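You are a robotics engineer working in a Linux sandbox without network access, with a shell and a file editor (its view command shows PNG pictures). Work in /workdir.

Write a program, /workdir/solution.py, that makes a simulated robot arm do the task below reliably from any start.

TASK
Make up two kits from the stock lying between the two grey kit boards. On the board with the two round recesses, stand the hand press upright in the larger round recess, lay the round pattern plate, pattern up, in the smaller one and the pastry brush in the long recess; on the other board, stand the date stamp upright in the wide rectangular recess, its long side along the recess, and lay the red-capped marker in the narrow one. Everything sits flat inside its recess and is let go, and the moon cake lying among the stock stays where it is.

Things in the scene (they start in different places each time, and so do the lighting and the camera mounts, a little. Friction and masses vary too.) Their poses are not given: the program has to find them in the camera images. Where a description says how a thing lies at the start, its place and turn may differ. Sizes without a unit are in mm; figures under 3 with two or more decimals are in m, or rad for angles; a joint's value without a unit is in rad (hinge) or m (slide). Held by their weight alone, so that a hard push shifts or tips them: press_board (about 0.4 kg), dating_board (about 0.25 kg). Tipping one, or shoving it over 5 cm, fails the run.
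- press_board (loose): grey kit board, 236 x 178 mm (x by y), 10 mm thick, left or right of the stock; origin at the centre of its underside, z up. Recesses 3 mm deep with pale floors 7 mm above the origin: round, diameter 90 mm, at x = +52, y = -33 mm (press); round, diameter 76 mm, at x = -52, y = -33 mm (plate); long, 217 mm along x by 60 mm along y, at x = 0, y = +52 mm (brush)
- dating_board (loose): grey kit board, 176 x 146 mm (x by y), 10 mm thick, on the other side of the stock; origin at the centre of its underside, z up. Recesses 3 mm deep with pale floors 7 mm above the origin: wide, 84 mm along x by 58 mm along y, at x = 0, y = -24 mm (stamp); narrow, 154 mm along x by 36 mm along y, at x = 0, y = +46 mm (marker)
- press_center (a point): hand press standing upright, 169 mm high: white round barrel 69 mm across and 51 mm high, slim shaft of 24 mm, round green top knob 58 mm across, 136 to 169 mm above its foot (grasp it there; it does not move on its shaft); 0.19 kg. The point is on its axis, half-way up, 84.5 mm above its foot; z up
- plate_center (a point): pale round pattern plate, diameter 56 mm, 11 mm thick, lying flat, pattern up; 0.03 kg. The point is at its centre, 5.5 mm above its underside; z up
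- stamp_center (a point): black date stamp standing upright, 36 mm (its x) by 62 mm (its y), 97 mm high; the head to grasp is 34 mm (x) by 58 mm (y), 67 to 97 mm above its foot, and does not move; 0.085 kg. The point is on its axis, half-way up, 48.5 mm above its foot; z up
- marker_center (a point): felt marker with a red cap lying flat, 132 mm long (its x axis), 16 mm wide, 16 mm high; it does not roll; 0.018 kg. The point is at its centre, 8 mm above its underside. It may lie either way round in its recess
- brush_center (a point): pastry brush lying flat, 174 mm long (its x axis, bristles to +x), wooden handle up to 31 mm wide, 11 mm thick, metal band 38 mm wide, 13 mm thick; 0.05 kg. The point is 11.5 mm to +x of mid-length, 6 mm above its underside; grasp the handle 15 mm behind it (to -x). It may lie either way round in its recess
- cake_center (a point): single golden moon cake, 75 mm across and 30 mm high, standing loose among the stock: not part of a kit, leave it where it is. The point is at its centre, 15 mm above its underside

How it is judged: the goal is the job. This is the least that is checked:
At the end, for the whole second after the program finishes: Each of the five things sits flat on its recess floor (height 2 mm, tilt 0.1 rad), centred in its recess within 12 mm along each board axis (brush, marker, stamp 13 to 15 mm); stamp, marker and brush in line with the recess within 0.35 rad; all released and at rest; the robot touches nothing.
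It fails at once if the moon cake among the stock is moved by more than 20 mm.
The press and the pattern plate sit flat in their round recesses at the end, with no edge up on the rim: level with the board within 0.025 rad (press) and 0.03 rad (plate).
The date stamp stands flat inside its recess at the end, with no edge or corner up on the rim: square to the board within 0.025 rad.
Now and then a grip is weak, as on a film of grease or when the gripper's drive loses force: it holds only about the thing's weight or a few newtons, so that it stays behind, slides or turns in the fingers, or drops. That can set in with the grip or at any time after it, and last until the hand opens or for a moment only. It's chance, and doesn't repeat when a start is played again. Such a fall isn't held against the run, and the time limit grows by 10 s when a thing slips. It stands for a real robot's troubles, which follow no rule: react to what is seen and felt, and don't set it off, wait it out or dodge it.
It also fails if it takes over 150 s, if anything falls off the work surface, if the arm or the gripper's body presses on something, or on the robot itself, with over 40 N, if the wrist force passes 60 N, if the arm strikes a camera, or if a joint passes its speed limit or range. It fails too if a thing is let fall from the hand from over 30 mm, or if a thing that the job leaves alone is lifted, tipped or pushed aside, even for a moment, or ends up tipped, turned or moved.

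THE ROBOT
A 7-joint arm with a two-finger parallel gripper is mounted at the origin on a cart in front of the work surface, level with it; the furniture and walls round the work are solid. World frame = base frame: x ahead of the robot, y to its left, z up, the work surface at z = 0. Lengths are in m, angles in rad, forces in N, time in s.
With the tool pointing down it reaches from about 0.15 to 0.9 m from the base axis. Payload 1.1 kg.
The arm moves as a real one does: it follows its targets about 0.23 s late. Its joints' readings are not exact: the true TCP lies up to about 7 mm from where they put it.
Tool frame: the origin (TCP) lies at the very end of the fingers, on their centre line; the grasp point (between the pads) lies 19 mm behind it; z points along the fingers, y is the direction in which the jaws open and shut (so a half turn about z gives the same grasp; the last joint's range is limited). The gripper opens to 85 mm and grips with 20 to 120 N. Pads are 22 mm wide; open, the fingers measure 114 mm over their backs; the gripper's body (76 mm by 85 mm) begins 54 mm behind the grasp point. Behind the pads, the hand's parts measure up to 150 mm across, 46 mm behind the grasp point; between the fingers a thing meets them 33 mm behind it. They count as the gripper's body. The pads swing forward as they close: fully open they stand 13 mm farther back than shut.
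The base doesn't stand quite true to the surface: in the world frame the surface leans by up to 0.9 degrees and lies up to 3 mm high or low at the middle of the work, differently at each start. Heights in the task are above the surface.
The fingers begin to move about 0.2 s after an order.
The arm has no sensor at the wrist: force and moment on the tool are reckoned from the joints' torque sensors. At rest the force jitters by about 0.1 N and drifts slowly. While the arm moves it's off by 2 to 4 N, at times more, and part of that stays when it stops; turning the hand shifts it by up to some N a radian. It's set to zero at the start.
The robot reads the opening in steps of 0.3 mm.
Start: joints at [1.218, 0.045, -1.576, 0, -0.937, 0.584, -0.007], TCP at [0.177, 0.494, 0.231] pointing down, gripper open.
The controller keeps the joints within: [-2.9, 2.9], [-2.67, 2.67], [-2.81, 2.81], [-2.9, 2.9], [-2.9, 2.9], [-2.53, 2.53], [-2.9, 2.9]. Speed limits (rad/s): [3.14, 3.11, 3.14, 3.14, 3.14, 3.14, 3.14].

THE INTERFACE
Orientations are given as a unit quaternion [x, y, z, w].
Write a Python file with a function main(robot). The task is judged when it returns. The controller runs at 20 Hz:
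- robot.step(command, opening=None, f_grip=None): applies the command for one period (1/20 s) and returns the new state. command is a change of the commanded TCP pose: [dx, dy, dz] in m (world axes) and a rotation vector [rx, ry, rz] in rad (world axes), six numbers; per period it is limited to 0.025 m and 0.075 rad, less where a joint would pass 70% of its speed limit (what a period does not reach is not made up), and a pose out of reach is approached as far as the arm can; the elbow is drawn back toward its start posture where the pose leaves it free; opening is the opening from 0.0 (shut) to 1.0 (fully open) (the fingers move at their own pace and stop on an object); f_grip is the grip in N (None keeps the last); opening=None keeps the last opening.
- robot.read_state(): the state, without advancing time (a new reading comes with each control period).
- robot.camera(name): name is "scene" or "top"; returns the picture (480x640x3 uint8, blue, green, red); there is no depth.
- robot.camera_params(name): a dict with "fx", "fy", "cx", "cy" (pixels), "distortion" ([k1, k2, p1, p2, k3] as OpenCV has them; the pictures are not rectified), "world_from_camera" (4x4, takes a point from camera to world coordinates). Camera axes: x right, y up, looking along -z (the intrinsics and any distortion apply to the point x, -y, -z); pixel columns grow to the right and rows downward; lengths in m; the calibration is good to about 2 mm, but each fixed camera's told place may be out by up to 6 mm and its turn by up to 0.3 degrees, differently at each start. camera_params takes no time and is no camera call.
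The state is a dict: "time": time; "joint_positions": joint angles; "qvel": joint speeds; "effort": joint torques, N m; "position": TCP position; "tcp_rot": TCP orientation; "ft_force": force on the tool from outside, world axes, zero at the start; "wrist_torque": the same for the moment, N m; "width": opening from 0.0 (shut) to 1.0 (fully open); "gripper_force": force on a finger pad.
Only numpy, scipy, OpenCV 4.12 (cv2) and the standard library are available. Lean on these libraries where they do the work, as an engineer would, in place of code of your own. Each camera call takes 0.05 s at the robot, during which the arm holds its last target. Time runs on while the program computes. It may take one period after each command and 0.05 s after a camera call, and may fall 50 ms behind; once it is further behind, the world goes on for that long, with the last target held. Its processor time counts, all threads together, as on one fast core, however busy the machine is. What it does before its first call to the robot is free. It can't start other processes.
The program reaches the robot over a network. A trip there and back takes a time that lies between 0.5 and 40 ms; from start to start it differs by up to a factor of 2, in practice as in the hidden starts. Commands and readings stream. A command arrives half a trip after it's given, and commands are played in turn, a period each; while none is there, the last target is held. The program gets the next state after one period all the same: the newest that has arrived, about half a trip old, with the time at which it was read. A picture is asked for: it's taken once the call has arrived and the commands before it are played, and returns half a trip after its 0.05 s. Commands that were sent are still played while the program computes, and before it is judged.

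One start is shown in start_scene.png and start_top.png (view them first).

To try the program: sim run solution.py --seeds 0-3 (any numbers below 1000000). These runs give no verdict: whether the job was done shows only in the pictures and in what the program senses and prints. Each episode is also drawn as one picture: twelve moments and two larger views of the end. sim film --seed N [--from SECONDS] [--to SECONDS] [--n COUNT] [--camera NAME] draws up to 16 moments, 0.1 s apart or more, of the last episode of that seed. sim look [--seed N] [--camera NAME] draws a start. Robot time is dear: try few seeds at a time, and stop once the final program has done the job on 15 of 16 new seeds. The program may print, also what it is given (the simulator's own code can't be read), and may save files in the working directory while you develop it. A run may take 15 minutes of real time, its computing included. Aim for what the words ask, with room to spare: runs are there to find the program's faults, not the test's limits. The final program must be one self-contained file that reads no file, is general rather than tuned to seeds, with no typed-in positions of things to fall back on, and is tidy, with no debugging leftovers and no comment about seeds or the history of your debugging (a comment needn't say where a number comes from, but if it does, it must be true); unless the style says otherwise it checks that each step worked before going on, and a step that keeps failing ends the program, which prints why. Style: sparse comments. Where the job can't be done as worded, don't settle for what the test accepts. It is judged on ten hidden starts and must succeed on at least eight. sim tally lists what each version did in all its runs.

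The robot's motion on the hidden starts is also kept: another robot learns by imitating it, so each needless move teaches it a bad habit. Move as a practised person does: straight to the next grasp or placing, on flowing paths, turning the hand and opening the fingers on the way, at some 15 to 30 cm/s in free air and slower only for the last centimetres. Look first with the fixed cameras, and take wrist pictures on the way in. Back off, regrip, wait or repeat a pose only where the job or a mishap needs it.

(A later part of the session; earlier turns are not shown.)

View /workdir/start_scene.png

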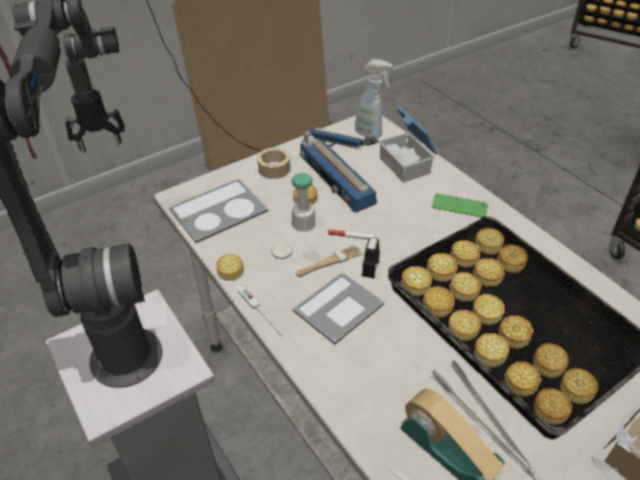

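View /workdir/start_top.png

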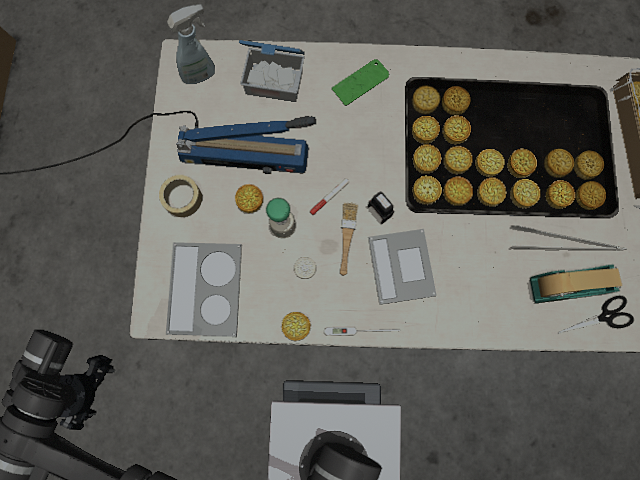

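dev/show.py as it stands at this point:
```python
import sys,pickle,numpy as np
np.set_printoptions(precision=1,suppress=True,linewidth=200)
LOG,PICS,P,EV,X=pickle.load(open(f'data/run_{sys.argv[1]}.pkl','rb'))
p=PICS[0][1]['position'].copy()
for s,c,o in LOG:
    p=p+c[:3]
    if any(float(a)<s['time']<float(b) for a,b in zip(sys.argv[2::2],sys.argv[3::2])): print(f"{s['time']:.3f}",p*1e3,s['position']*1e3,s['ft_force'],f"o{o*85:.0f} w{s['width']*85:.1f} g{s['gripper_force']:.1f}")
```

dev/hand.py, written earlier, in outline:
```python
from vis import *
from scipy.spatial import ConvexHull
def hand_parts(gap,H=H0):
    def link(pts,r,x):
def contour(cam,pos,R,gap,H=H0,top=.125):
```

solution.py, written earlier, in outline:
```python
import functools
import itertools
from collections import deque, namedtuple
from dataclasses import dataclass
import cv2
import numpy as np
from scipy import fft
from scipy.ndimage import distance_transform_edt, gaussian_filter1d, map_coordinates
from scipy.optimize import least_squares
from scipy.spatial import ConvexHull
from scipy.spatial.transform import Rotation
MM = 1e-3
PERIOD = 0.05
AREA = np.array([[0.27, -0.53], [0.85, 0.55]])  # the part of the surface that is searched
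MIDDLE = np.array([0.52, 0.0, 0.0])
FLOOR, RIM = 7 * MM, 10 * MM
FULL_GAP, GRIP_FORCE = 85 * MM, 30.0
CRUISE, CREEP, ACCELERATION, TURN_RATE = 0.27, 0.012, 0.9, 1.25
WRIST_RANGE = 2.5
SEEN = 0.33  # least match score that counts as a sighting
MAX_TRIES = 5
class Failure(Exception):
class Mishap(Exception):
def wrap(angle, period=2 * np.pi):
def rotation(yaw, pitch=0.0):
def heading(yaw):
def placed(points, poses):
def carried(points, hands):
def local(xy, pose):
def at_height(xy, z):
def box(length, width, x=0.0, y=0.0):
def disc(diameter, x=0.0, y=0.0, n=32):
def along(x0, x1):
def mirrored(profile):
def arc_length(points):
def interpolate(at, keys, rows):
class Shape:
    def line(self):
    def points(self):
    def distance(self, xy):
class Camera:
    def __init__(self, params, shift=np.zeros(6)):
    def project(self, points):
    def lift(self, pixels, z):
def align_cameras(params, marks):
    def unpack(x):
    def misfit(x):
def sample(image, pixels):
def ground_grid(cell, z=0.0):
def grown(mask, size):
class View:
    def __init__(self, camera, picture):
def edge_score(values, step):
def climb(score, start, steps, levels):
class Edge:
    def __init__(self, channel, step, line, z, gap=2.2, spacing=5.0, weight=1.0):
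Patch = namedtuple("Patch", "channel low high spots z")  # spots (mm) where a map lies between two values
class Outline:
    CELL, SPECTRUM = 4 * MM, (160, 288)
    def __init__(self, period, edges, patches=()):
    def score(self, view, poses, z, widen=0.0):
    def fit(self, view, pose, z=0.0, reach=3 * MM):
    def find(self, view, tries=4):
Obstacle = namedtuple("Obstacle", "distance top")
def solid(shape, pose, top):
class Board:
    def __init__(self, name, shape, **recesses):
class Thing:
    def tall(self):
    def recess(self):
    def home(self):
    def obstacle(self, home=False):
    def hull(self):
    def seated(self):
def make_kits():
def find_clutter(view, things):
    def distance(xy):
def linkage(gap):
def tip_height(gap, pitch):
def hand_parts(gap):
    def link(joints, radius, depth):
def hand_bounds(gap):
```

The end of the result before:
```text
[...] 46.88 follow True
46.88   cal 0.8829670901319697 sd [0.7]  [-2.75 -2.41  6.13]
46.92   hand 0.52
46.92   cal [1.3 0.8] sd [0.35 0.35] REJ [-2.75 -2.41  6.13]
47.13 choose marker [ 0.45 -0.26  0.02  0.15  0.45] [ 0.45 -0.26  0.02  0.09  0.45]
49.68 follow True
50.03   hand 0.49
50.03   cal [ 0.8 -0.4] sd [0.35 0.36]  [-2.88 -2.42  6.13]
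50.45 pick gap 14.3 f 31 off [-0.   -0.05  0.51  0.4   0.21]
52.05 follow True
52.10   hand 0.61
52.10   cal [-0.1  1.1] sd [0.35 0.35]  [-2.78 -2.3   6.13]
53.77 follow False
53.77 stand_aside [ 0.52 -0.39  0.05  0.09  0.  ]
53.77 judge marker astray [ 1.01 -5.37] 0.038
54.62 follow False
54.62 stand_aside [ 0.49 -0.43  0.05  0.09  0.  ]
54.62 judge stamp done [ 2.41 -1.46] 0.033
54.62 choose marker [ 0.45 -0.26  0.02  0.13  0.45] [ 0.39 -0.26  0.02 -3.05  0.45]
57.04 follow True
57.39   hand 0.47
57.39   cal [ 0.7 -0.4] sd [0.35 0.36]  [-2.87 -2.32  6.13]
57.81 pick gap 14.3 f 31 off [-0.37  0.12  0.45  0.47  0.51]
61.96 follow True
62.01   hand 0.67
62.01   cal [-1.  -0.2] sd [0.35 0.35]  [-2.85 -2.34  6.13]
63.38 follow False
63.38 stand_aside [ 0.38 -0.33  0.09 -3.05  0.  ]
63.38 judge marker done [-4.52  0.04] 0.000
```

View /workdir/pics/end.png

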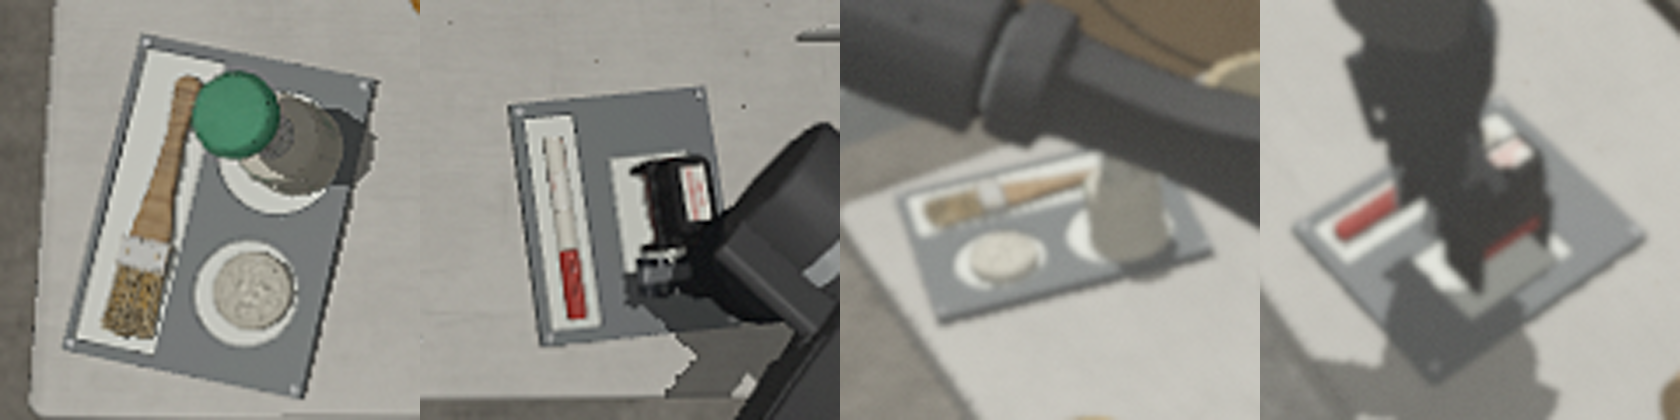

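```bash
cd /workdir; cat > dev/ov.py <<'E'
import sys,pickle,numpy as np,cv2
sys.path.insert(0,'.')
import solution as S
np.set_printoptions(precision=2,suppress=True,linewidth=200)
def load(h):
    LOG,PICS,P,EV,X=pickle.load(open(f'data/run_{h}.pkl','rb'))
    cams={}
    for n in X['cams']: c=S.Camera(P[n]);c.__dict__.update(X['cams'][n]);cams[n]=c
    cal=S.Calibration(None,None);cal.__dict__.update(X['cal'])
    return LOG,PICS,cams,X,cal
def tile(im,cam,c,lines,k=8,r=30):
    u,v=cam.project(np.array(c)).astype(int)
    t=cv2.resize(cv2.copyMakeBorder(im,r,r,r,r,0)[v:v+2*r,u:u+2*r],None,fx=k,fy=k,interpolation=cv2.INTER_CUBIC)
    for L,col in lines: cv2.polylines(t,[np.int32((cam.project(L)-[u-r,v-r]+.5)*k)],False,col)
    return t
if __name__=='__main__':
    LOG,PICS,cams,X,cal=load(sys.argv[1]);boards,things=S.make_kits();T=[]
    for i,(n,a,b,im) in enumerate(PICS): print(i,n,round(a['time'],3),round(b['time'],3),end='; ')
    for i in map(int,sys.argv[2:]):
        n,a,b,im=PICS[i];L=[]
        for bd in boards:
            for r in bd.recesses.values(): L.append((S.placed(S.at_height(r.line()*1e-3,.0085),X['boards'][bd.name]),(0,0,255)))
        p=cal.to_table(b['position']);R=cal.lean.T@S.Rotation.from_quat(b['tcp_rot']).as_matrix()*[1,-1,-1]
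        for part in S.hand_parts(b['width']*.085)[4::5]:
            Q=p+part@R.T;L.append((Q[cv2.convexHull(np.float32(cams[n].project(Q)),returnPoints=False)[:,0]][np.r_[0:4,0]%4] if 0 else Q[(lambda h:np.r_[h,h[0]])(cv2.convexHull(np.float32(cams[n].project(Q)),returnPoints=False)[:,0])],(0,255,255)))
        c=p if n=='scene' and i>1 else [*X['boards']['dating board'][:2],0]
        T.append(tile(im,cams[n],c,L,6,40))
    T+=[T[0]*0]*(-len(T)%4)
    cv2.imwrite('pics/a.png',np.vstack([np.hstack(T[i:i+4]) for i in range(0,len(T),4)]))
E
python3 dev/ov.py 0d0807 0 1 4 6 8 11 12 13 14 16 18 21;python3 dev/show.py 0d0807 5.5 6.6 8.9 9.9
```

View /workdir/pics/a.png

```text
0 top 0.217 0.275; 1 scene 0.275 0.342; 2 scene 0.542 0.6; 3 scene 4.7 4.758; 4 scene 6.008 6.075; 5 top 6.425 6.492; 6 scene 9.092 9.15; 7 top 9.15 9.217; 8 scene 11.117 11.175; 9 top 11.575 11.642; 10 scene 14.542 14.608; 11 scene 15.608 15.667; 12 top 15.667 15.733; 13 scene 20.283 20.35; 14 top 20.7 20.758; 15 scene 22.408 22.475; 16 top 22.475 22.533; 17 scene 25.283 25.342; 18 top 25.692 25.758; 19 scene 29.058 29.125; 20 top 29.125 29.183; 21 scene 31.633 31.7; 22 top 32.1 32.167; 23 scene 34.267 34.333; 24 top 34.333 34.392; 25 scene 38.892 38.95; 26 top 39.3 39.367; 27 scene 41.017 41.083; 28 top 41.083 41.142; 29 scene 43.542 43.608; 30 top 43.958 44.025; 31 scene 46.925 46.983; 32 scene 50.033 50.1; 33 scene 52.1 52.167; 34 top 53.767 53.825; 35 top 54.625 54.692; 36 scene 57.392 57.458; 37 scene 62.008 62.075; 38 top 63.375 63.442; 39 top 63.442 63.5; 40 scene 63.5 63.567; 5.508 [511.9 -36.9   1.7] [511.8 -37.    4.9] [ 3.6 -3.6  0.1] o41 w41.1 g0.0
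5.558 [511.9 -36.9   1.1] [512.  -36.9   4.4] [ 3.5 -3.5  0.3] o41 w41.1 g0.0
5.608 [511.9 -36.9   0.5] [512.1 -36.9   4. ] [ 1.  -4.1 10.1] o41 w41.1 g4.7
5.658 [512.  -37.1   5.2] [512.1 -36.9   4. ] [ 0.  -4.4 17.4] o41 w41.1 g8.5
5.708 [512.  -37.2  13.2] [512.1 -36.9   4. ] [-0.3 -4.5 18. ] o41 w41.1 g8.9
5.758 [512.  -37.2  13.2] [512.1 -36.9   4. ] [-0.3 -4.4 18. ] o41 w41.1 g8.9
5.808 [512.  -37.2  13.2] [512.1 -36.8   4.1] [ 1.2 -3.8  6.1] o41 w41.1 g3.1
5.858 [512.  -37.2  13.2] [512.5 -36.8   4.6] [ 4.4 -3.1 -0. ] o41 w41.1 g0.0
5.908 [512.  -37.2  10.2] [512.  -36.7   5.6] [ 4.1 -3.6 -0.3] o41 w41.1 g0.0
5.958 [512.  -37.2  10.2] [511.  -36.6   6.8] [ 3.9 -4.  -0.6] o41 w41.1 g0.0
6.008 [512.  -37.2  10.2] [511.  -36.6   7.9] [ 4.  -2.6 -1.2] o0 w41.1 g0.0
6.125 [512.  -37.2  10.2] [511.6 -36.7   9.1] [ 3.8 -2.4 -2. ] o0 w41.1 g0.0
6.175 [512.  -37.2  10.2] [511.7 -36.7   9.4] [ 4.  -2.4 -1.7] o0 w40.4 g0.0
6.225 [512.  -37.2  10.2] [511.8 -36.7   9.7] [ 4.1 -3.1 -2. ] o0 w33.8 g0.0
6.275 [512.  -37.2  10.2] [511.9 -36.7   9.9] [ 4.1 -2.7 -2. ] o0 w26.5 g0.0
6.325 [512.  -37.2  10.2] [512.  -36.7  10.1] [ 4.  -2.5 -1.8] o0 w19.2 g0.0
6.375 [512.  -37.2  10.2] [512.2 -36.7  10.4] [ 4.2 -2.4 -1.2] o0 w14.6 g32.0
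6.425 [512.  -37.2  10.2] [512.2 -36.7  10.6] [ 3.9 -2.7 -1.7] o0 w14.6 g32.0
6.542 [512.  -37.2  12.3] [512.3 -36.7  10.6] [ 4.  -2.8 -1.5] o0 w14.6 g32.0
6.592 [512.  -37.3  16.6] [512.3 -36.7  10.7] [ 4.  -2.7 -1.5] o0 w14.6 g32.0
8.942 [ 419.5 -260.4   12.6] [ 419.7 -260.2   16. ] [ 3.7 -4.   0.5] o0 w14.6 g32.1
8.992 [ 419.5 -260.4   12. ] [ 419.7 -260.2   15.4] [ 2.8 -3.2 10.9] o0 w14.6 g33.4
9.042 [ 419.6 -260.4   16.6] [ 419.7 -260.2   15.4] [ 1.4 -3.2 18.3] o0 w14.6 g34.2
9.092 [ 419.6 -260.4   16.6] [ 419.7 -260.2   15.4] [ 0.8 -2.9 18.6] o21 w14.6 g34.2
9.267 [ 419.6 -260.4   16.6] [ 419.7 -260.2   15.2] [ 4.6 -4.8  1.9] o21 w15.9 g0.0
9.317 [ 419.6 -260.4   16.6] [ 419.6 -260.1   15.2] [ 4.3 -4.4  1.5] o21 w20.5 g0.0
9.367 [ 419.6 -260.5   18.7] [ 419.6 -260.1   15.2] [ 5.  -4.2  0.8] o21 w20.9 g0.0
9.417 [ 419.6 -260.5   23.1] [ 419.6 -260.1   15.2] [ 4.5 -4.5  0.4] o21 w20.9 g0.0
9.467 [ 419.7 -260.5   29.5] [ 419.5 -260.1   15.2] [ 4.4 -4.5 -0. ] o21 w20.9 g0.0
9.517 [ 420.2 -260.1   37.6] [ 419.5 -260.2   15.8] [ 4.8 -4.7 -0.9] o21 w20.9 g0.0
9.567 [ 421.8 -258.7   44.1] [ 418.3 -259.5   17.5] [ 3.8 -4.3 -1.4] o21 w20.9 g0.0
9.617 [ 424.8 -256.1   47.8] [ 417.1 -258.6   21.1] [ 4.3 -4.3 -2.1] o21 w20.9 g0.0
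9.667 [ 429.7 -251.6   49.6] [ 417.2 -258.7   26.6] [ 3.1 -5.1 -0.9] o21 w20.9 g0.0
9.717 [ 437.3 -244.7   49.7] [ 418.9 -259.    32.9] [ 3.5 -4.6 -1.8] o21 w20.9 g0.0
9.767 [ 446.9 -235.9   48.9] [ 421.9 -258.3   38.7] [ 2.1 -4.9 -0.2] o82 w20.9 g0.0
9.817 [ 456.8 -226.9   48. ] [ 426.1 -256.    43.2] [ 3.7 -4.7  0.4] o82 w20.9 g0.0
9.867 [ 466.7 -217.8   47.1] [ 431.7 -251.7   46.4] [ 2.3 -5.  -1.4] o82 w20.9 g0.0
```

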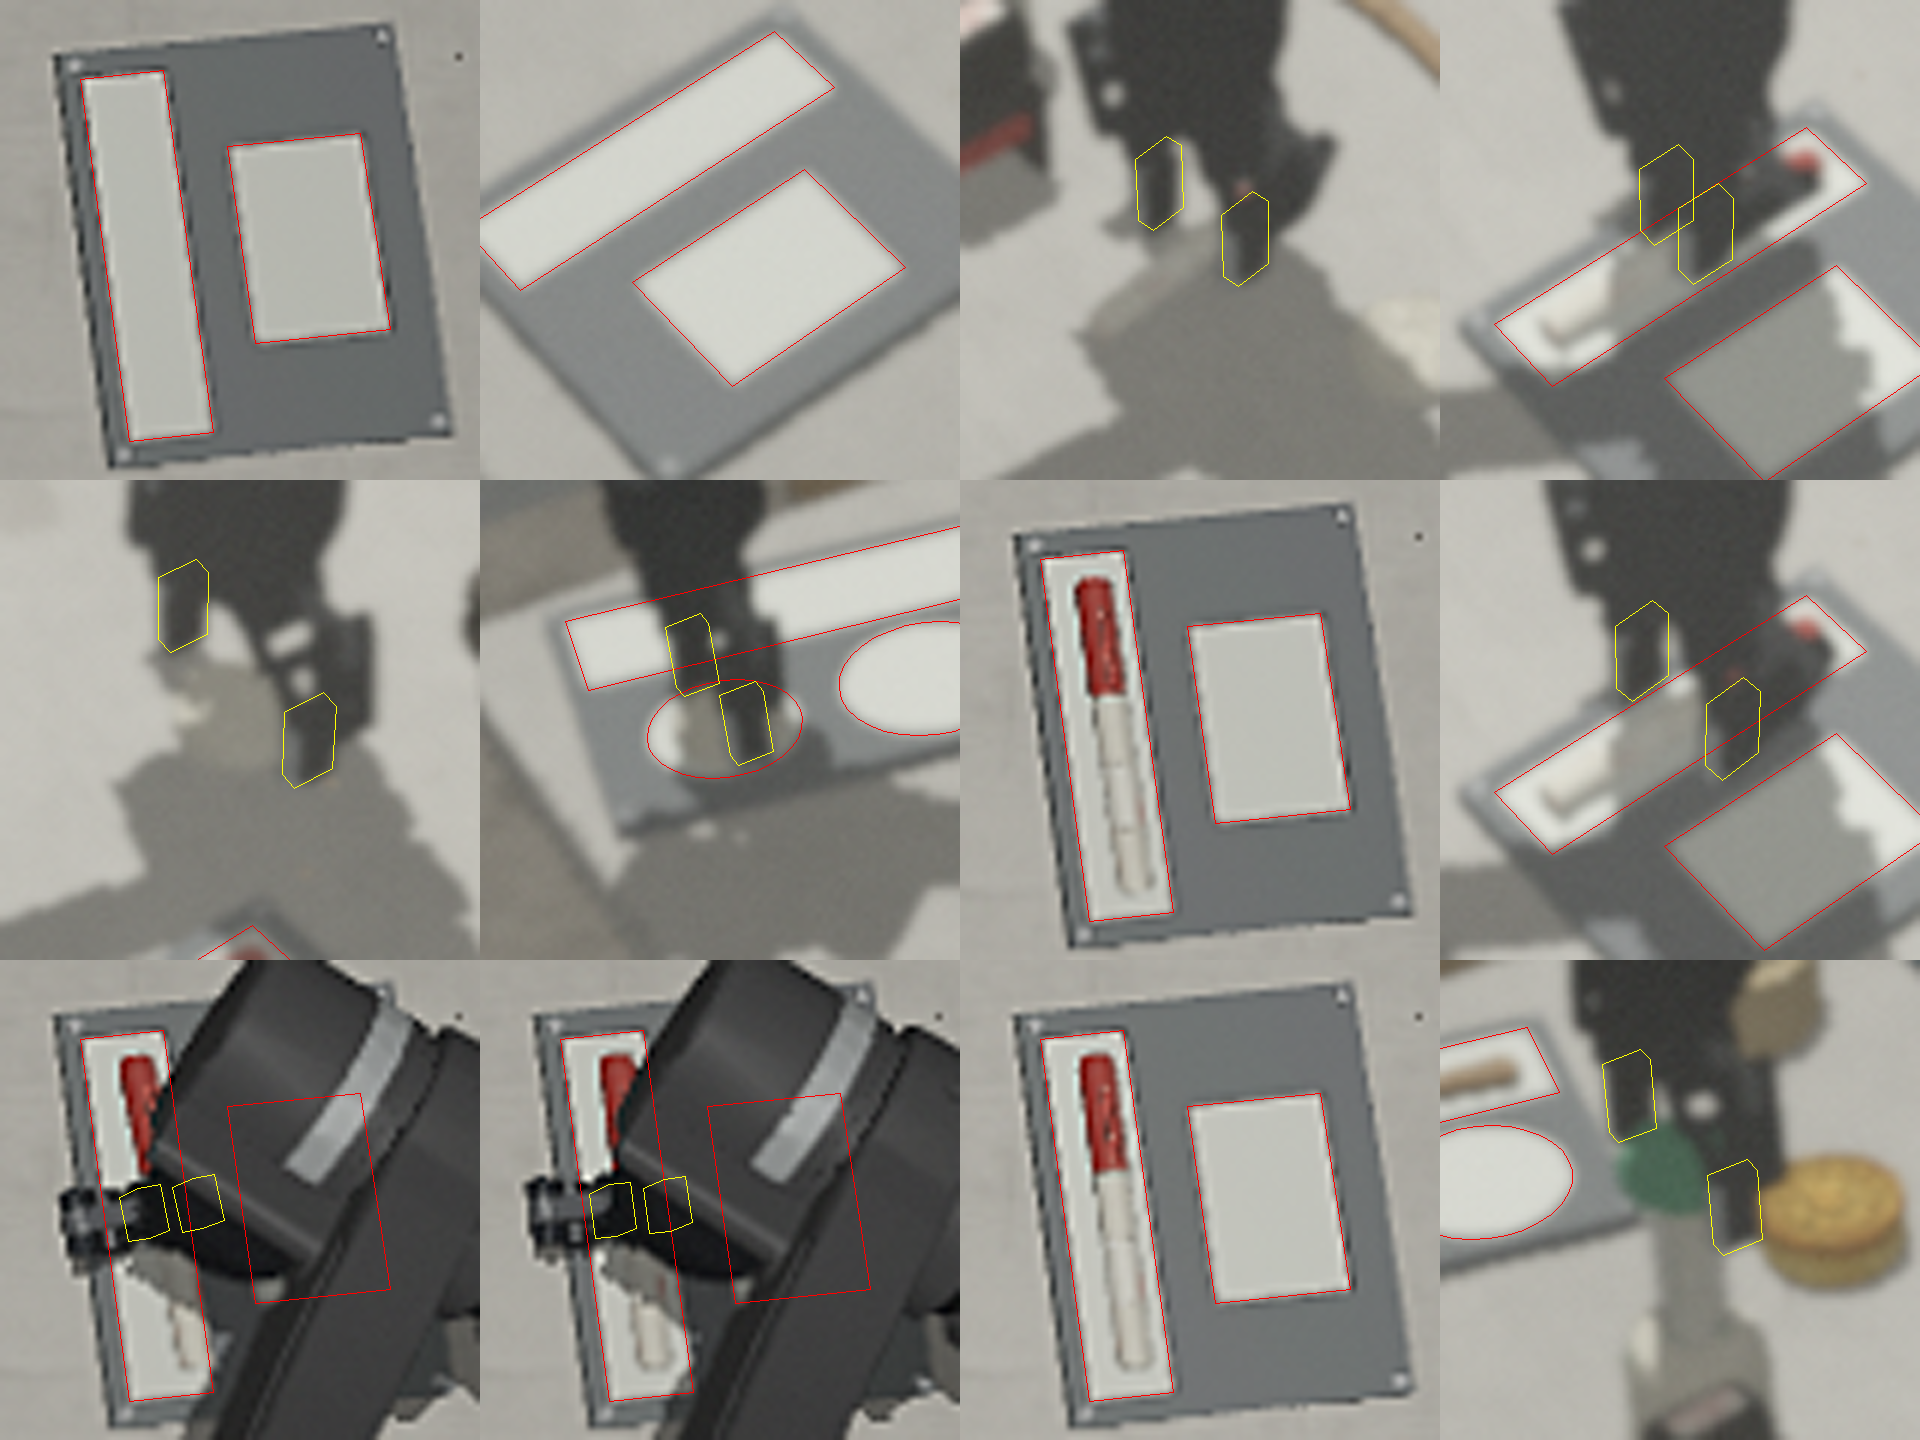

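```bash
cd /workdir; cat > dev/ov2.py <<'E'
from ov import *
LOG,PICS,cams,X,cal=load(sys.argv[1]);boards,things=S.make_kits();T=[]
print(cal.mean.reshape(3,4)*1e3,cal.lean[2]*1e3,cal.middle*1e3)
for i in map(int,sys.argv[2:]):
    n,a,b,im=PICS[i];L=[]
    for bd in boards:
        for r in bd.recesses.values(): L.append((S.placed(S.at_height(r.line()*1e-3,.0085),X['boards'][bd.name]),(0,0,255)))
    p=cal.to_table(b['position']);R=cal.lean.T@S.Rotation.from_quat(b['tcp_rot']).as_matrix()*[1,-1,-1]
    c=p+[0,0,.03] if i>2 else [*X['boards']['press board'][:2],0]
    im=np.uint8(255*(im/255.)**.7)
    t=tile(im,cams[n],c,L,8,38);u,v=cams[n].project(np.array(c)).astype(int)
    m=np.zeros(t.shape[:2],np.uint8)
    for part in S.hand_parts(b['width']*.085): cv2.fillConvexPoly(m,cv2.convexHull(np.int32((cams[n].project(p+part@R.T)-[u-38,v-38]+.5)*8)),255)
    cv2.drawContours(t,cv2.findContours(m,cv2.RETR_LIST,cv2.CHAIN_APPROX_NONE)[0],-1,(0,255,255))
    T.append(t)
T+=[T[0]*0]*(-len(T)%3)
cv2.imwrite('pics/a.png',np.vstack([np.hstack(T[i:i+3]) for i in range(0,len(T),3)]))
E
python3 dev/ov2.py 0d0807 1 10 11 12 19 20 23 24 6
```

View /workdir/pics/a.png

```text
[[-2.85 -3.72 -9.1  -4.99]
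 [-2.34 10.08 -5.32  5.85]
 [ 6.13  2.4  -3.71  4.56]] [ -1.29  11.89 999.93] [520.     0.     0.06]
```

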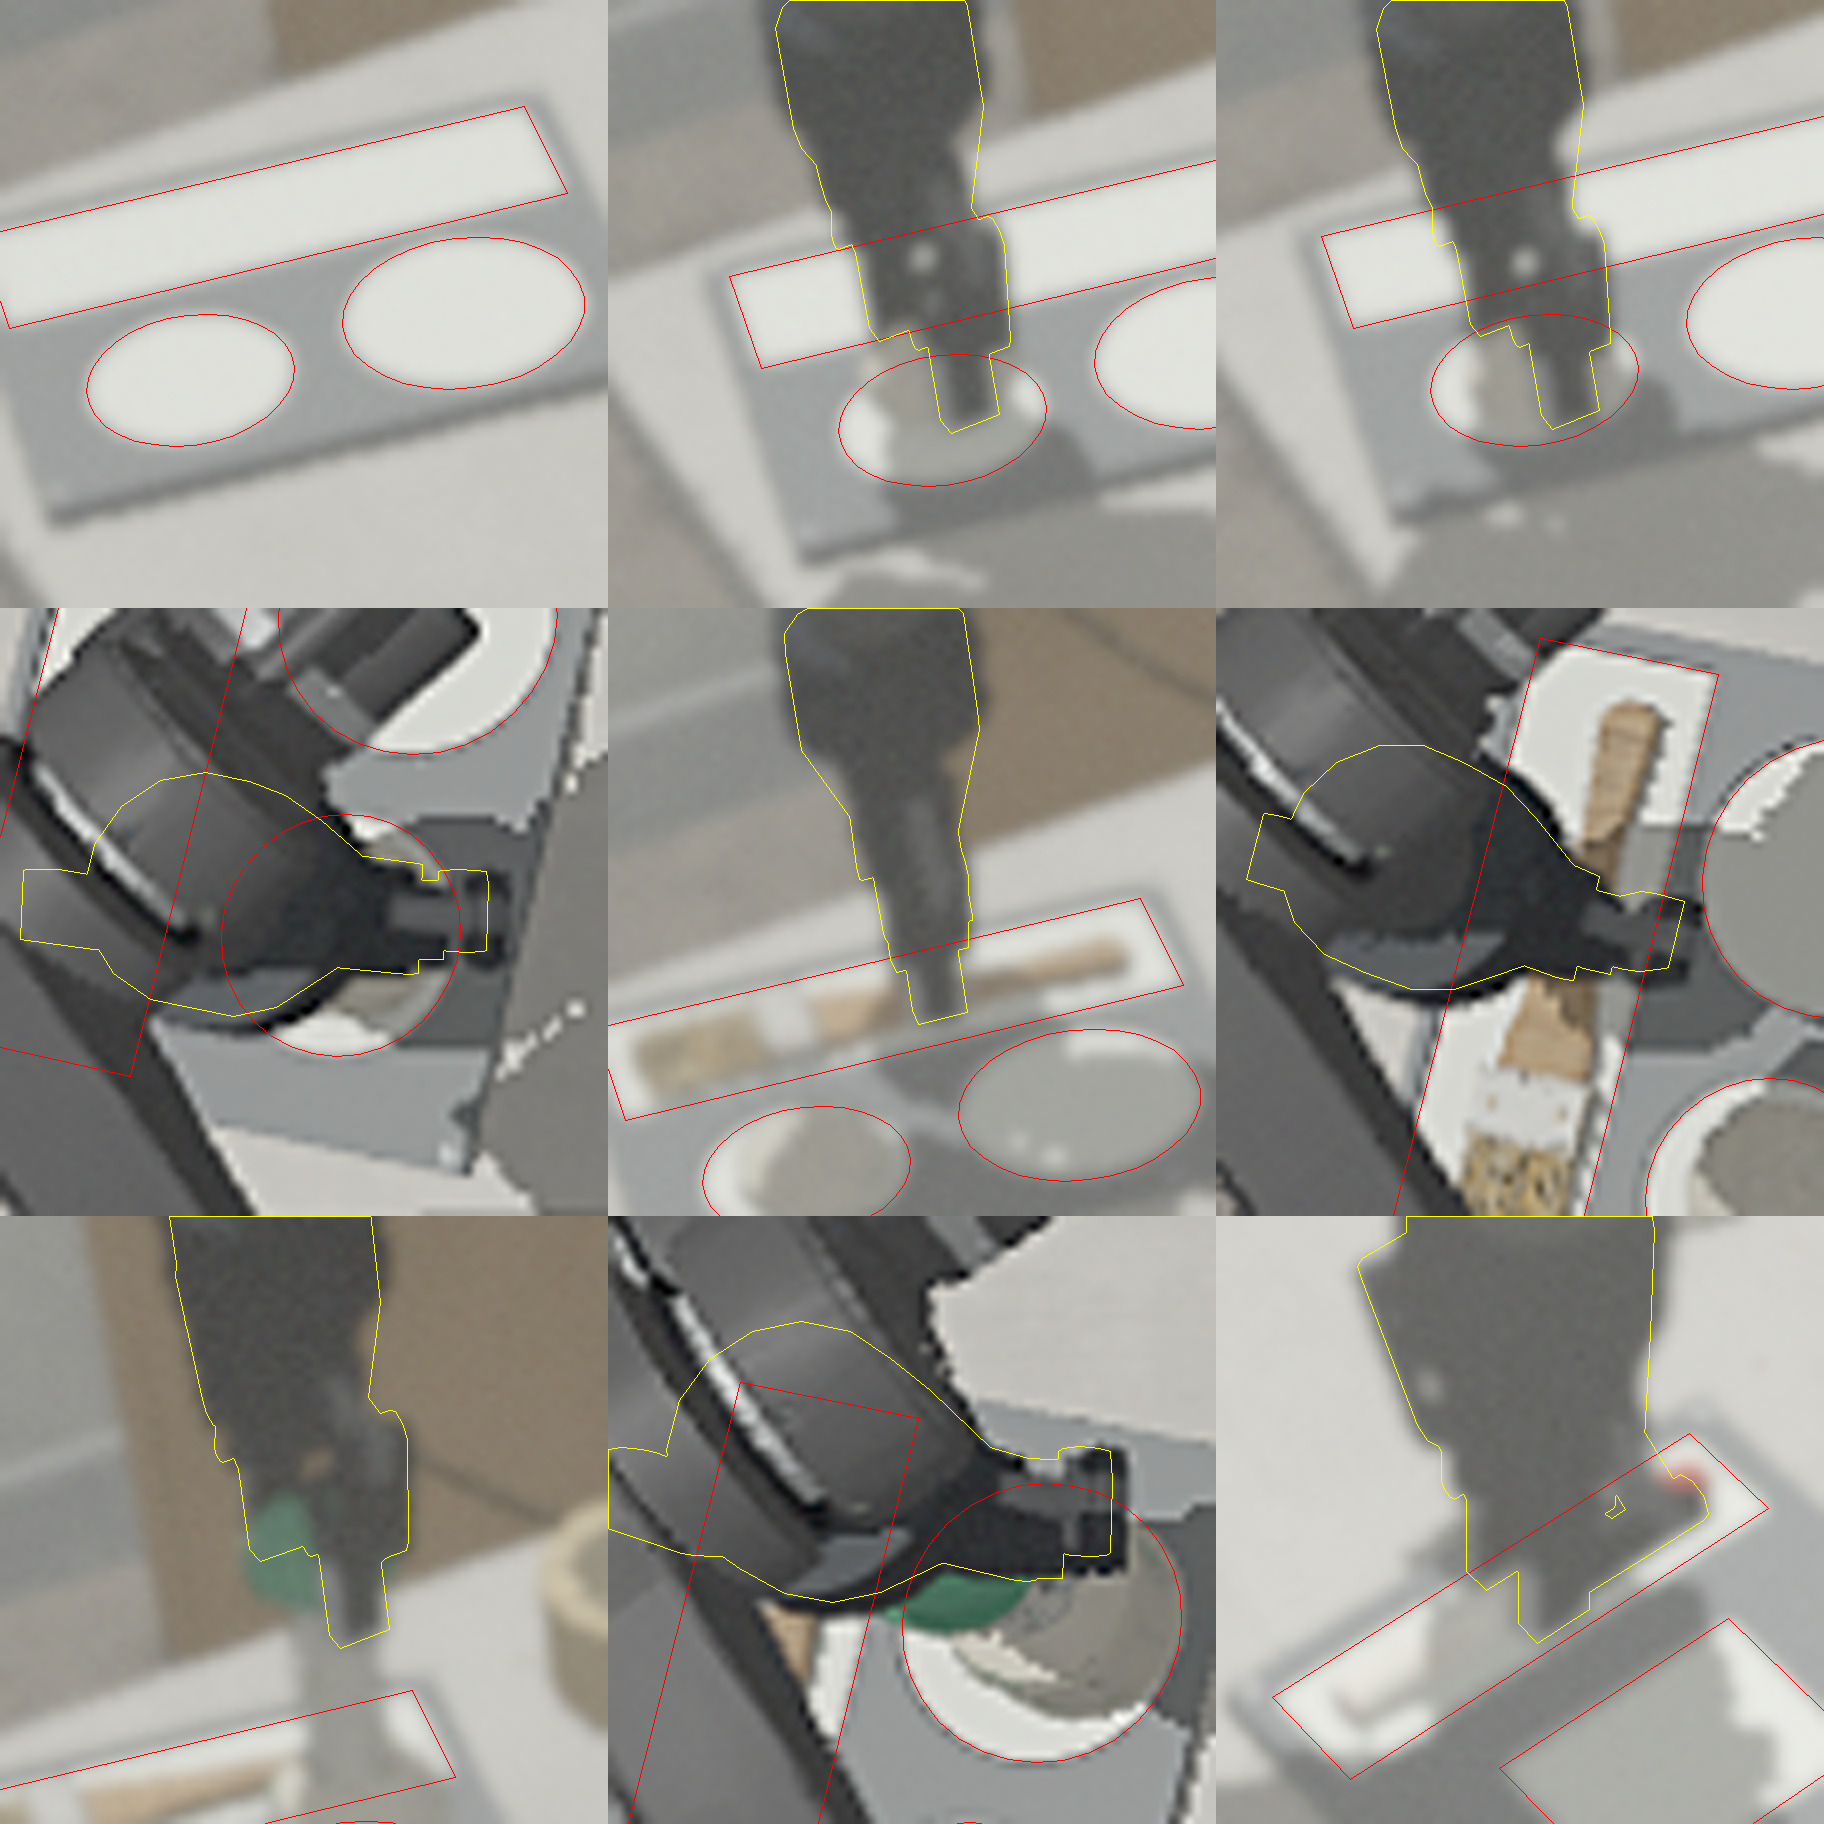

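```bash
cd /workdir; cat > dev/t5.py <<'E'
import sys,time,pickle;sys.path.insert(0,'dev')
from hand import *
np.set_printoptions(precision=2,suppress=True,linewidth=200)
log,pics,P=pickle.load(open('data/ex1.pkl','rb'))
cam=Camera(P['scene'])
g=cv2.cvtColor(pics[11][3],cv2.COLOR_BGR2GRAY);u,v=cam.project(pics[11][1]['position']).astype(int)
print(g[v-8:v+3,u-30:u-12]);print(g[v-24:v-12,u-3:u+3].T)
for gam in(1,1.6,2.2):
  items=[(s['position'],Rotation.from_quat(s['tcp_rot']).as_matrix()*[1,-1,-1],s['width']*85,(cv2.cvtColor(b,cv2.COLOR_BGR2GRAY).astype('f4')/200)**gam*200,b) for _,s,a,b in pics]
  H=dict(neck=20,br=37.5,bh=118,bt=160,sx=10,sy=42,sh=97,px=13,py=27,ph=73,dr=4,dx=8,ex=31.5,ez=3,cr=7,cx=11,sr=4,sxx=18,fx=10,fr=5.5,pt=8,pw=11)
  def allm(H,st=None):
    return [match(g,*contour(cam,p,R,w,H),*(() if st is None else (st[i][0],.2,2))) for i,(p,R,w,g,b) in enumerate(items)]
  r=allm(H);best=np.mean([v for _,v in r])
  for it in range(2):
   for k in H:
    if k in('neck','bt'):continue
    for d in(1,-1):
        while True:
            G=dict(H);G[k]+=d
            if G[k]<2:break
            q=allm(G,r);v=np.mean([v for _,v in q])
            if v>best+2e-4: H,best,r=G,v,q
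            else:break
  r=allm(H);print(gam,best,H);print(np.array([d for d,_ in r]).T)
E
export OMP_NUM_THREADS=1 OPENBLAS_NUM_THREADS=1; python3 dev/t5.py
```

```text
[[192 194 190 180 152 109  87  99 106 110 131 165 184 188 190 189 190 188]
 [192 192 190 182 158 112  85  97 108 109 131 164 184 189 190 190 189 190]
 [190 191 190 184 164 119  89  98 109 113 131 163 184 189 189 190 190 189]
 [189 189 190 185 167 123  88  95 110 115 133 164 184 189 190 190 189 190]
 [188 188 188 184 168 130  99 102 111 115 131 165 183 189 192 190 190 189]
 [189 187 187 184 174 151 134 126 120 118 134 165 183 189 190 189 189 190]
 [188 188 185 185 182 177 169 157 137 125 139 169 185 189 190 189 189 190]
 [189 189 186 186 185 185 182 173 153 142 156 176 186 189 188 188 189 189]
 [189 189 187 187 185 184 185 180 172 169 172 183 187 188 189 188 189 189]
 [188 189 189 188 187 186 184 184 185 183 185 188 188 188 189 189 188 189]
 [188 188 189 189 188 188 186 186 187 186 188 189 188 189 190 190 188 189]]
[[ 67  67  62  66  69  87 135 175 190 192 192 192]
 [ 65  63  67  66  67  89 139 175 190 192 193 192]
 [ 69  67  63  63  71  85 134 176 189 192 193 192]
 [ 66  65  65  65  66  80 127 172 187 191 192 193]
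 [ 68  65  65  66  68  77 123 167 186 190 193 195]
 [ 68  64  66  66  67  75 116 161 184 191 192 194]]
1 0.7676561 {'neck': 20, 'br': 31.5, 'bh': 118, 'bt': 160, 'sx': 2, 'sy': 42, 'sh': 97, 'px': 11, 'py': 27, 'ph': 74, 'dr': 2, 'dx': 6, 'ex': 30.5, 'ez': 2, 'cr': 7, 'cx': 11, 'sr': 2, 'sxx': 17, 'fx': 8, 'fr': 5.5, 'pt': 10, 'pw': 8}
[[ 0.56  0.25  0.19  0.    1.06 -1.31 -1.25 -1.25 -1.25 -1.5  -1.56 -1.62 -1.75 -1.69 -1.75 -1.75 -1.94 -1.88 -1.81 -1.69 -1.62 -2.25 -0.62 -0.69]
 [-2.12 -0.94 -1.06 -0.88 -0.25  0.06  0.38 -0.19 -0.25 -0.12  0.5   0.19  0.19  0.12  0.12  0.06 -0.25 -0.19  0.    0.19  0.06  0.06  0.56  0.75]]
1.6 0.7950693 {'neck': 20, 'br': 32.5, 'bh': 118, 'bt': 160, 'sx': 2, 'sy': 42, 'sh': 97, 'px': 11, 'py': 27, 'ph': 73, 'dr': 2, 'dx': 6, 'ex': 31.5, 'ez': 2, 'cr': 7, 'cx': 12, 'sr': 3, 'sxx': 17, 'fx': 9, 'fr': 4.5, 'pt': 10, 'pw': 9}
[[ 0.56  0.19  0.19 -0.12  1.   -1.38 -1.25 -1.19 -1.06 -1.5  -1.56 -1.62 -1.75 -1.69 -1.81 -1.81 -1.88 -1.94 -1.88 -1.69 -1.75 -2.19 -0.62 -0.69]
 [-2.12 -0.88 -1.06 -0.94 -0.44 -0.06 -0.25 -0.38 -0.38 -0.25  0.12  0.31  0.19  0.   -0.06 -0.12 -0.44 -0.44 -0.19  0.   -0.06  0.06  0.81  0.69]]
2.2 0.7997708 {'neck': 20, 'br': 33.5, 'bh': 118, 'bt': 160, 'sx': 2, 'sy': 41, 'sh': 97, 'px': 11, 'py': 27, 'ph': 73, 'dr': 2, 'dx': 7, 'ex': 31.5, 'ez': 2, 'cr': 7, 'cx': 12, 'sr': 4, 'sxx': 17, 'fx': 9, 'fr': 4.5, 'pt': 10, 'pw': 9}
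[[ 0.62  0.19  0.25 -0.06  1.06 -1.38 -1.31 -1.25 -1.12 -1.38 -1.62 -1.62 -1.75 -1.69 -1.75 -1.75 -1.88 -1.94 -1.81 -1.62 -1.69 -2.31 -0.5  -0.62]
 [-2.06 -0.81 -1.   -0.81 -0.25 -0.06 -0.12 -0.25 -0.38 -0.25  0.    0.38  0.31  0.19  0.12  0.06 -0.31 -0.38 -0.06  0.06  0.06  0.12  0.75  0.62]]
```

```bash
cd /workdir; cat > dev/t6.py <<'E'
from ov import *
C=pickle.load(open('data/cams.pkl','rb')) if 0 else None
D=[]
for s in range(20):
    d=pickle.load(open(f'data/s{s}.pkl','rb'));st=d['state'];R=S.Rotation.from_quat(st['tcp_rot']).as_matrix()
    hand=np.r_[st['position'],np.arctan2(R[1,0],R[0,0]),0];row=[]
    for c in('scene','top'):
        cam=S.Camera(d[c+'_p']);sh,sc=S.find_hand(cam,d[c][0],hand,.085);row+=[*sh,sc]
    D.append(row)
D=np.array(D);print(D,D.mean(0),D.std(0))
for c in('scene','top'):
    cam=S.Camera(d[c+'_p']);p=hand[:3]+[0,0,.04];print((cam.project(p+np.eye(3)*1e-3)-cam.project(p)).T)
LOG,PICS,cams,X,cal=load('0d0807')
for n,a,b,im in PICS:
    p=cal.to_table(b['position']);R=cal.lean.T@S.Rotation.from_quat(b['tcp_rot']).as_matrix()
    hand=np.r_[p,np.arctan2(R[1,0],R[0,0]),-np.arcsin(R[2,0])]
    print(n,hand,*S.find_hand(cams[n],im,hand,b['width']*.085))
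E
python3 dev/t6.py
```

```text
[[ 0.6  -2.1   0.67  0.4  -3.9   0.7 ]
 [ 1.7   0.    0.74 -1.7   0.3   0.76]
 [-0.7  -0.6   0.68 -0.2  -3.8   0.74]
 [ 1.1   3.1   0.67  3.3  -1.    0.75]
 [-2.    1.4   0.66  0.8  -0.4   0.74]
 [ 0.6   1.9   0.7   1.8  -2.2   0.75]
 [ 0.5  -0.2   0.7   2.1  -0.6   0.75]
 [ 0.8   0.8   0.65  1.8  -1.1   0.74]
 [ 3.7   1.5   0.69  1.8  -1.7   0.76]
 [-1.   -1.6   0.68  0.6  -5.3   0.74]
 [ 1.8  -2.3   0.72  0.4  -1.8   0.75]
 [-1.4   2.8   0.68  1.9   2.5   0.75]
 [ 2.6   2.5   0.66 -0.5  -1.9   0.79]
 [ 1.1   0.6   0.7  -0.4  -3.    0.7 ]
 [-1.1  -1.    0.7  -1.8   0.5   0.74]
 [ 2.4  -0.2   0.7  -0.2  -0.8   0.66]
 [ 2.4  -0.8   0.7   3.1   0.4   0.77]
 [-0.2   0.4   0.72 -0.1   1.1   0.73]
 [ 3.5   0.5   0.69  0.3  -2.7   0.76]
 [-2.1   2.7   0.71 -0.8  -2.5   0.73]] [ 0.71  0.47  0.69  0.63 -1.4   0.74] [1.69 1.58 0.02 1.4  1.83 0.03]
[[ 0.36 -0.1  -0.07]
 [-0.1  -0.17 -0.32]]
[[ 0.03 -0.47 -0.2 ]
 [-0.5  -0.01  0.03]]
top [0.18 0.5  0.22 1.23 0.01] [2.6 0.9] 0.73203635
scene [0.18 0.5  0.22 1.23 0.01] [0.  0.2] 0.658191
scene [0.18 0.5  0.22 1.23 0.01] [-0.1  0.3] 0.6639307
scene [ 0.51 -0.04  0.01  0.26 -0.  ] [-0.2 -0.5] 0.79258937
scene [ 0.51 -0.03  0.    0.26 -0.  ] [-0.2  0.5] 0.76648146
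top [ 0.51 -0.03  0.    0.26 -0.  ] [-7.7 -6. ] 0.33290675
scene [ 0.42 -0.26  0.01  0.09 -0.  ] [-0.2 -0.2] 0.757779
top [ 0.42 -0.26  0.01  0.09 -0.  ] [1.6 1.3] 0.54625225
scene [ 0.56 -0.14  0.   -0.   -0.  ] [0.3 0.1] 0.76875037
top [ 0.56 -0.14  0.    0.   -0.  ] [1.  0.7] 0.5433533
scene [ 0.38  0.37  0.03 -0.    0.  ] [ 0.  -0.5] 0.7607658
scene [ 0.39  0.38  0.01 -0.   -0.  ] [0.  0.1] 0.742779
top [ 0.39  0.38  0.01 -0.   -0.  ] [3.7 1.2] 0.5344611
scene [ 0.42 -0.26  0.01  0.17  0.  ] [-0.2  0.1] 0.7162525
top [ 0.42 -0.26  0.01  0.17 -0.  ] [1.6 1.3] 0.5552389
scene [ 0.42 -0.26  0.01  0.09 -0.  ] [0.2 0.1] 0.7500227
top [ 0.42 -0.26  0.01  0.09 -0.  ] [1.3 1.3] 0.55991346
scene [ 0.66  0.06  0.01 -1.52 -0.  ] [-0.2  0.5] 0.69717896
top [ 0.66  0.06  0.01 -1.52 -0.  ] [ 5.1 -4.6] 0.2866455
scene [ 0.47  0.44  0.01 -0.2  -0.  ] [ 0.2 -0.4] 0.6978487
top [ 0.47  0.44  0.01 -0.2  -0.  ] [3.1 1.5] 0.7102221
scene [ 0.49  0.14  0.13  0.   -0.  ] [ 0.1 -0.5] 0.69331986
top [ 0.49  0.14  0.13 -0.   -0.  ] [5.7 3.3] 0.42585057
scene [ 0.49  0.35  0.14 -0.   -0.  ] [0.6 0.4] 0.5458523
top [ 0.49  0.35  0.14 -0.   -0.  ] [3.  1.3] 0.6645183
scene [ 0.42 -0.26  0.01  0.14  0.  ] [0.  0.2] 0.7055384
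top [ 0.42 -0.26  0.01  0.14 -0.  ] [1.1 1.5] 0.6014577
scene [ 0.42 -0.26  0.01  0.09 -0.  ] [-0.2  0.2] 0.7550659
top [ 0.42 -0.26  0.01  0.09 -0.  ] [1.6 1.2] 0.5536141
scene [ 0.45  0.05  0.07  0.1  -0.  ] [ 0.2 -0.5] 0.6117011
top [ 0.45  0.05  0.07  0.1  -0.  ] [8.8 7.9] 0.19436502
scene [ 0.43 -0.33  0.08  0.09 -0.  ] [1.2 1. ] 0.5290876
scene [ 0.45 -0.26  0.01  0.15  0.45] [ 0.7 -0.2] 0.49116135
scene [ 0.45 -0.26  0.02  0.09  0.45] [-0.2  1. ] 0.6076237
top [ 0.52 -0.39  0.05  0.09  0.  ] [0.3 0.8] 0.76599693
top [ 0.49 -0.43  0.05  0.09 -0.  ] [0.3 0.1] 0.72502536
scene [ 0.45 -0.26  0.01  0.13  0.45] [ 0.8 -0.1] 0.47214076
scene [ 0.39 -0.26  0.02 -3.05  0.45] [-0.9 -0.2] 0.6636241
top [ 0.38 -0.33  0.09 -3.05  0.01] [-0.1  0.9] 0.38515028
top [ 0.38 -0.33  0.09 -3.05  0.01] [0.7 1.7] 0.4232058
scene [ 0.38 -0.33  0.09 -3.05  0.  ] [-0.3 -0.4] 0.5899598
```

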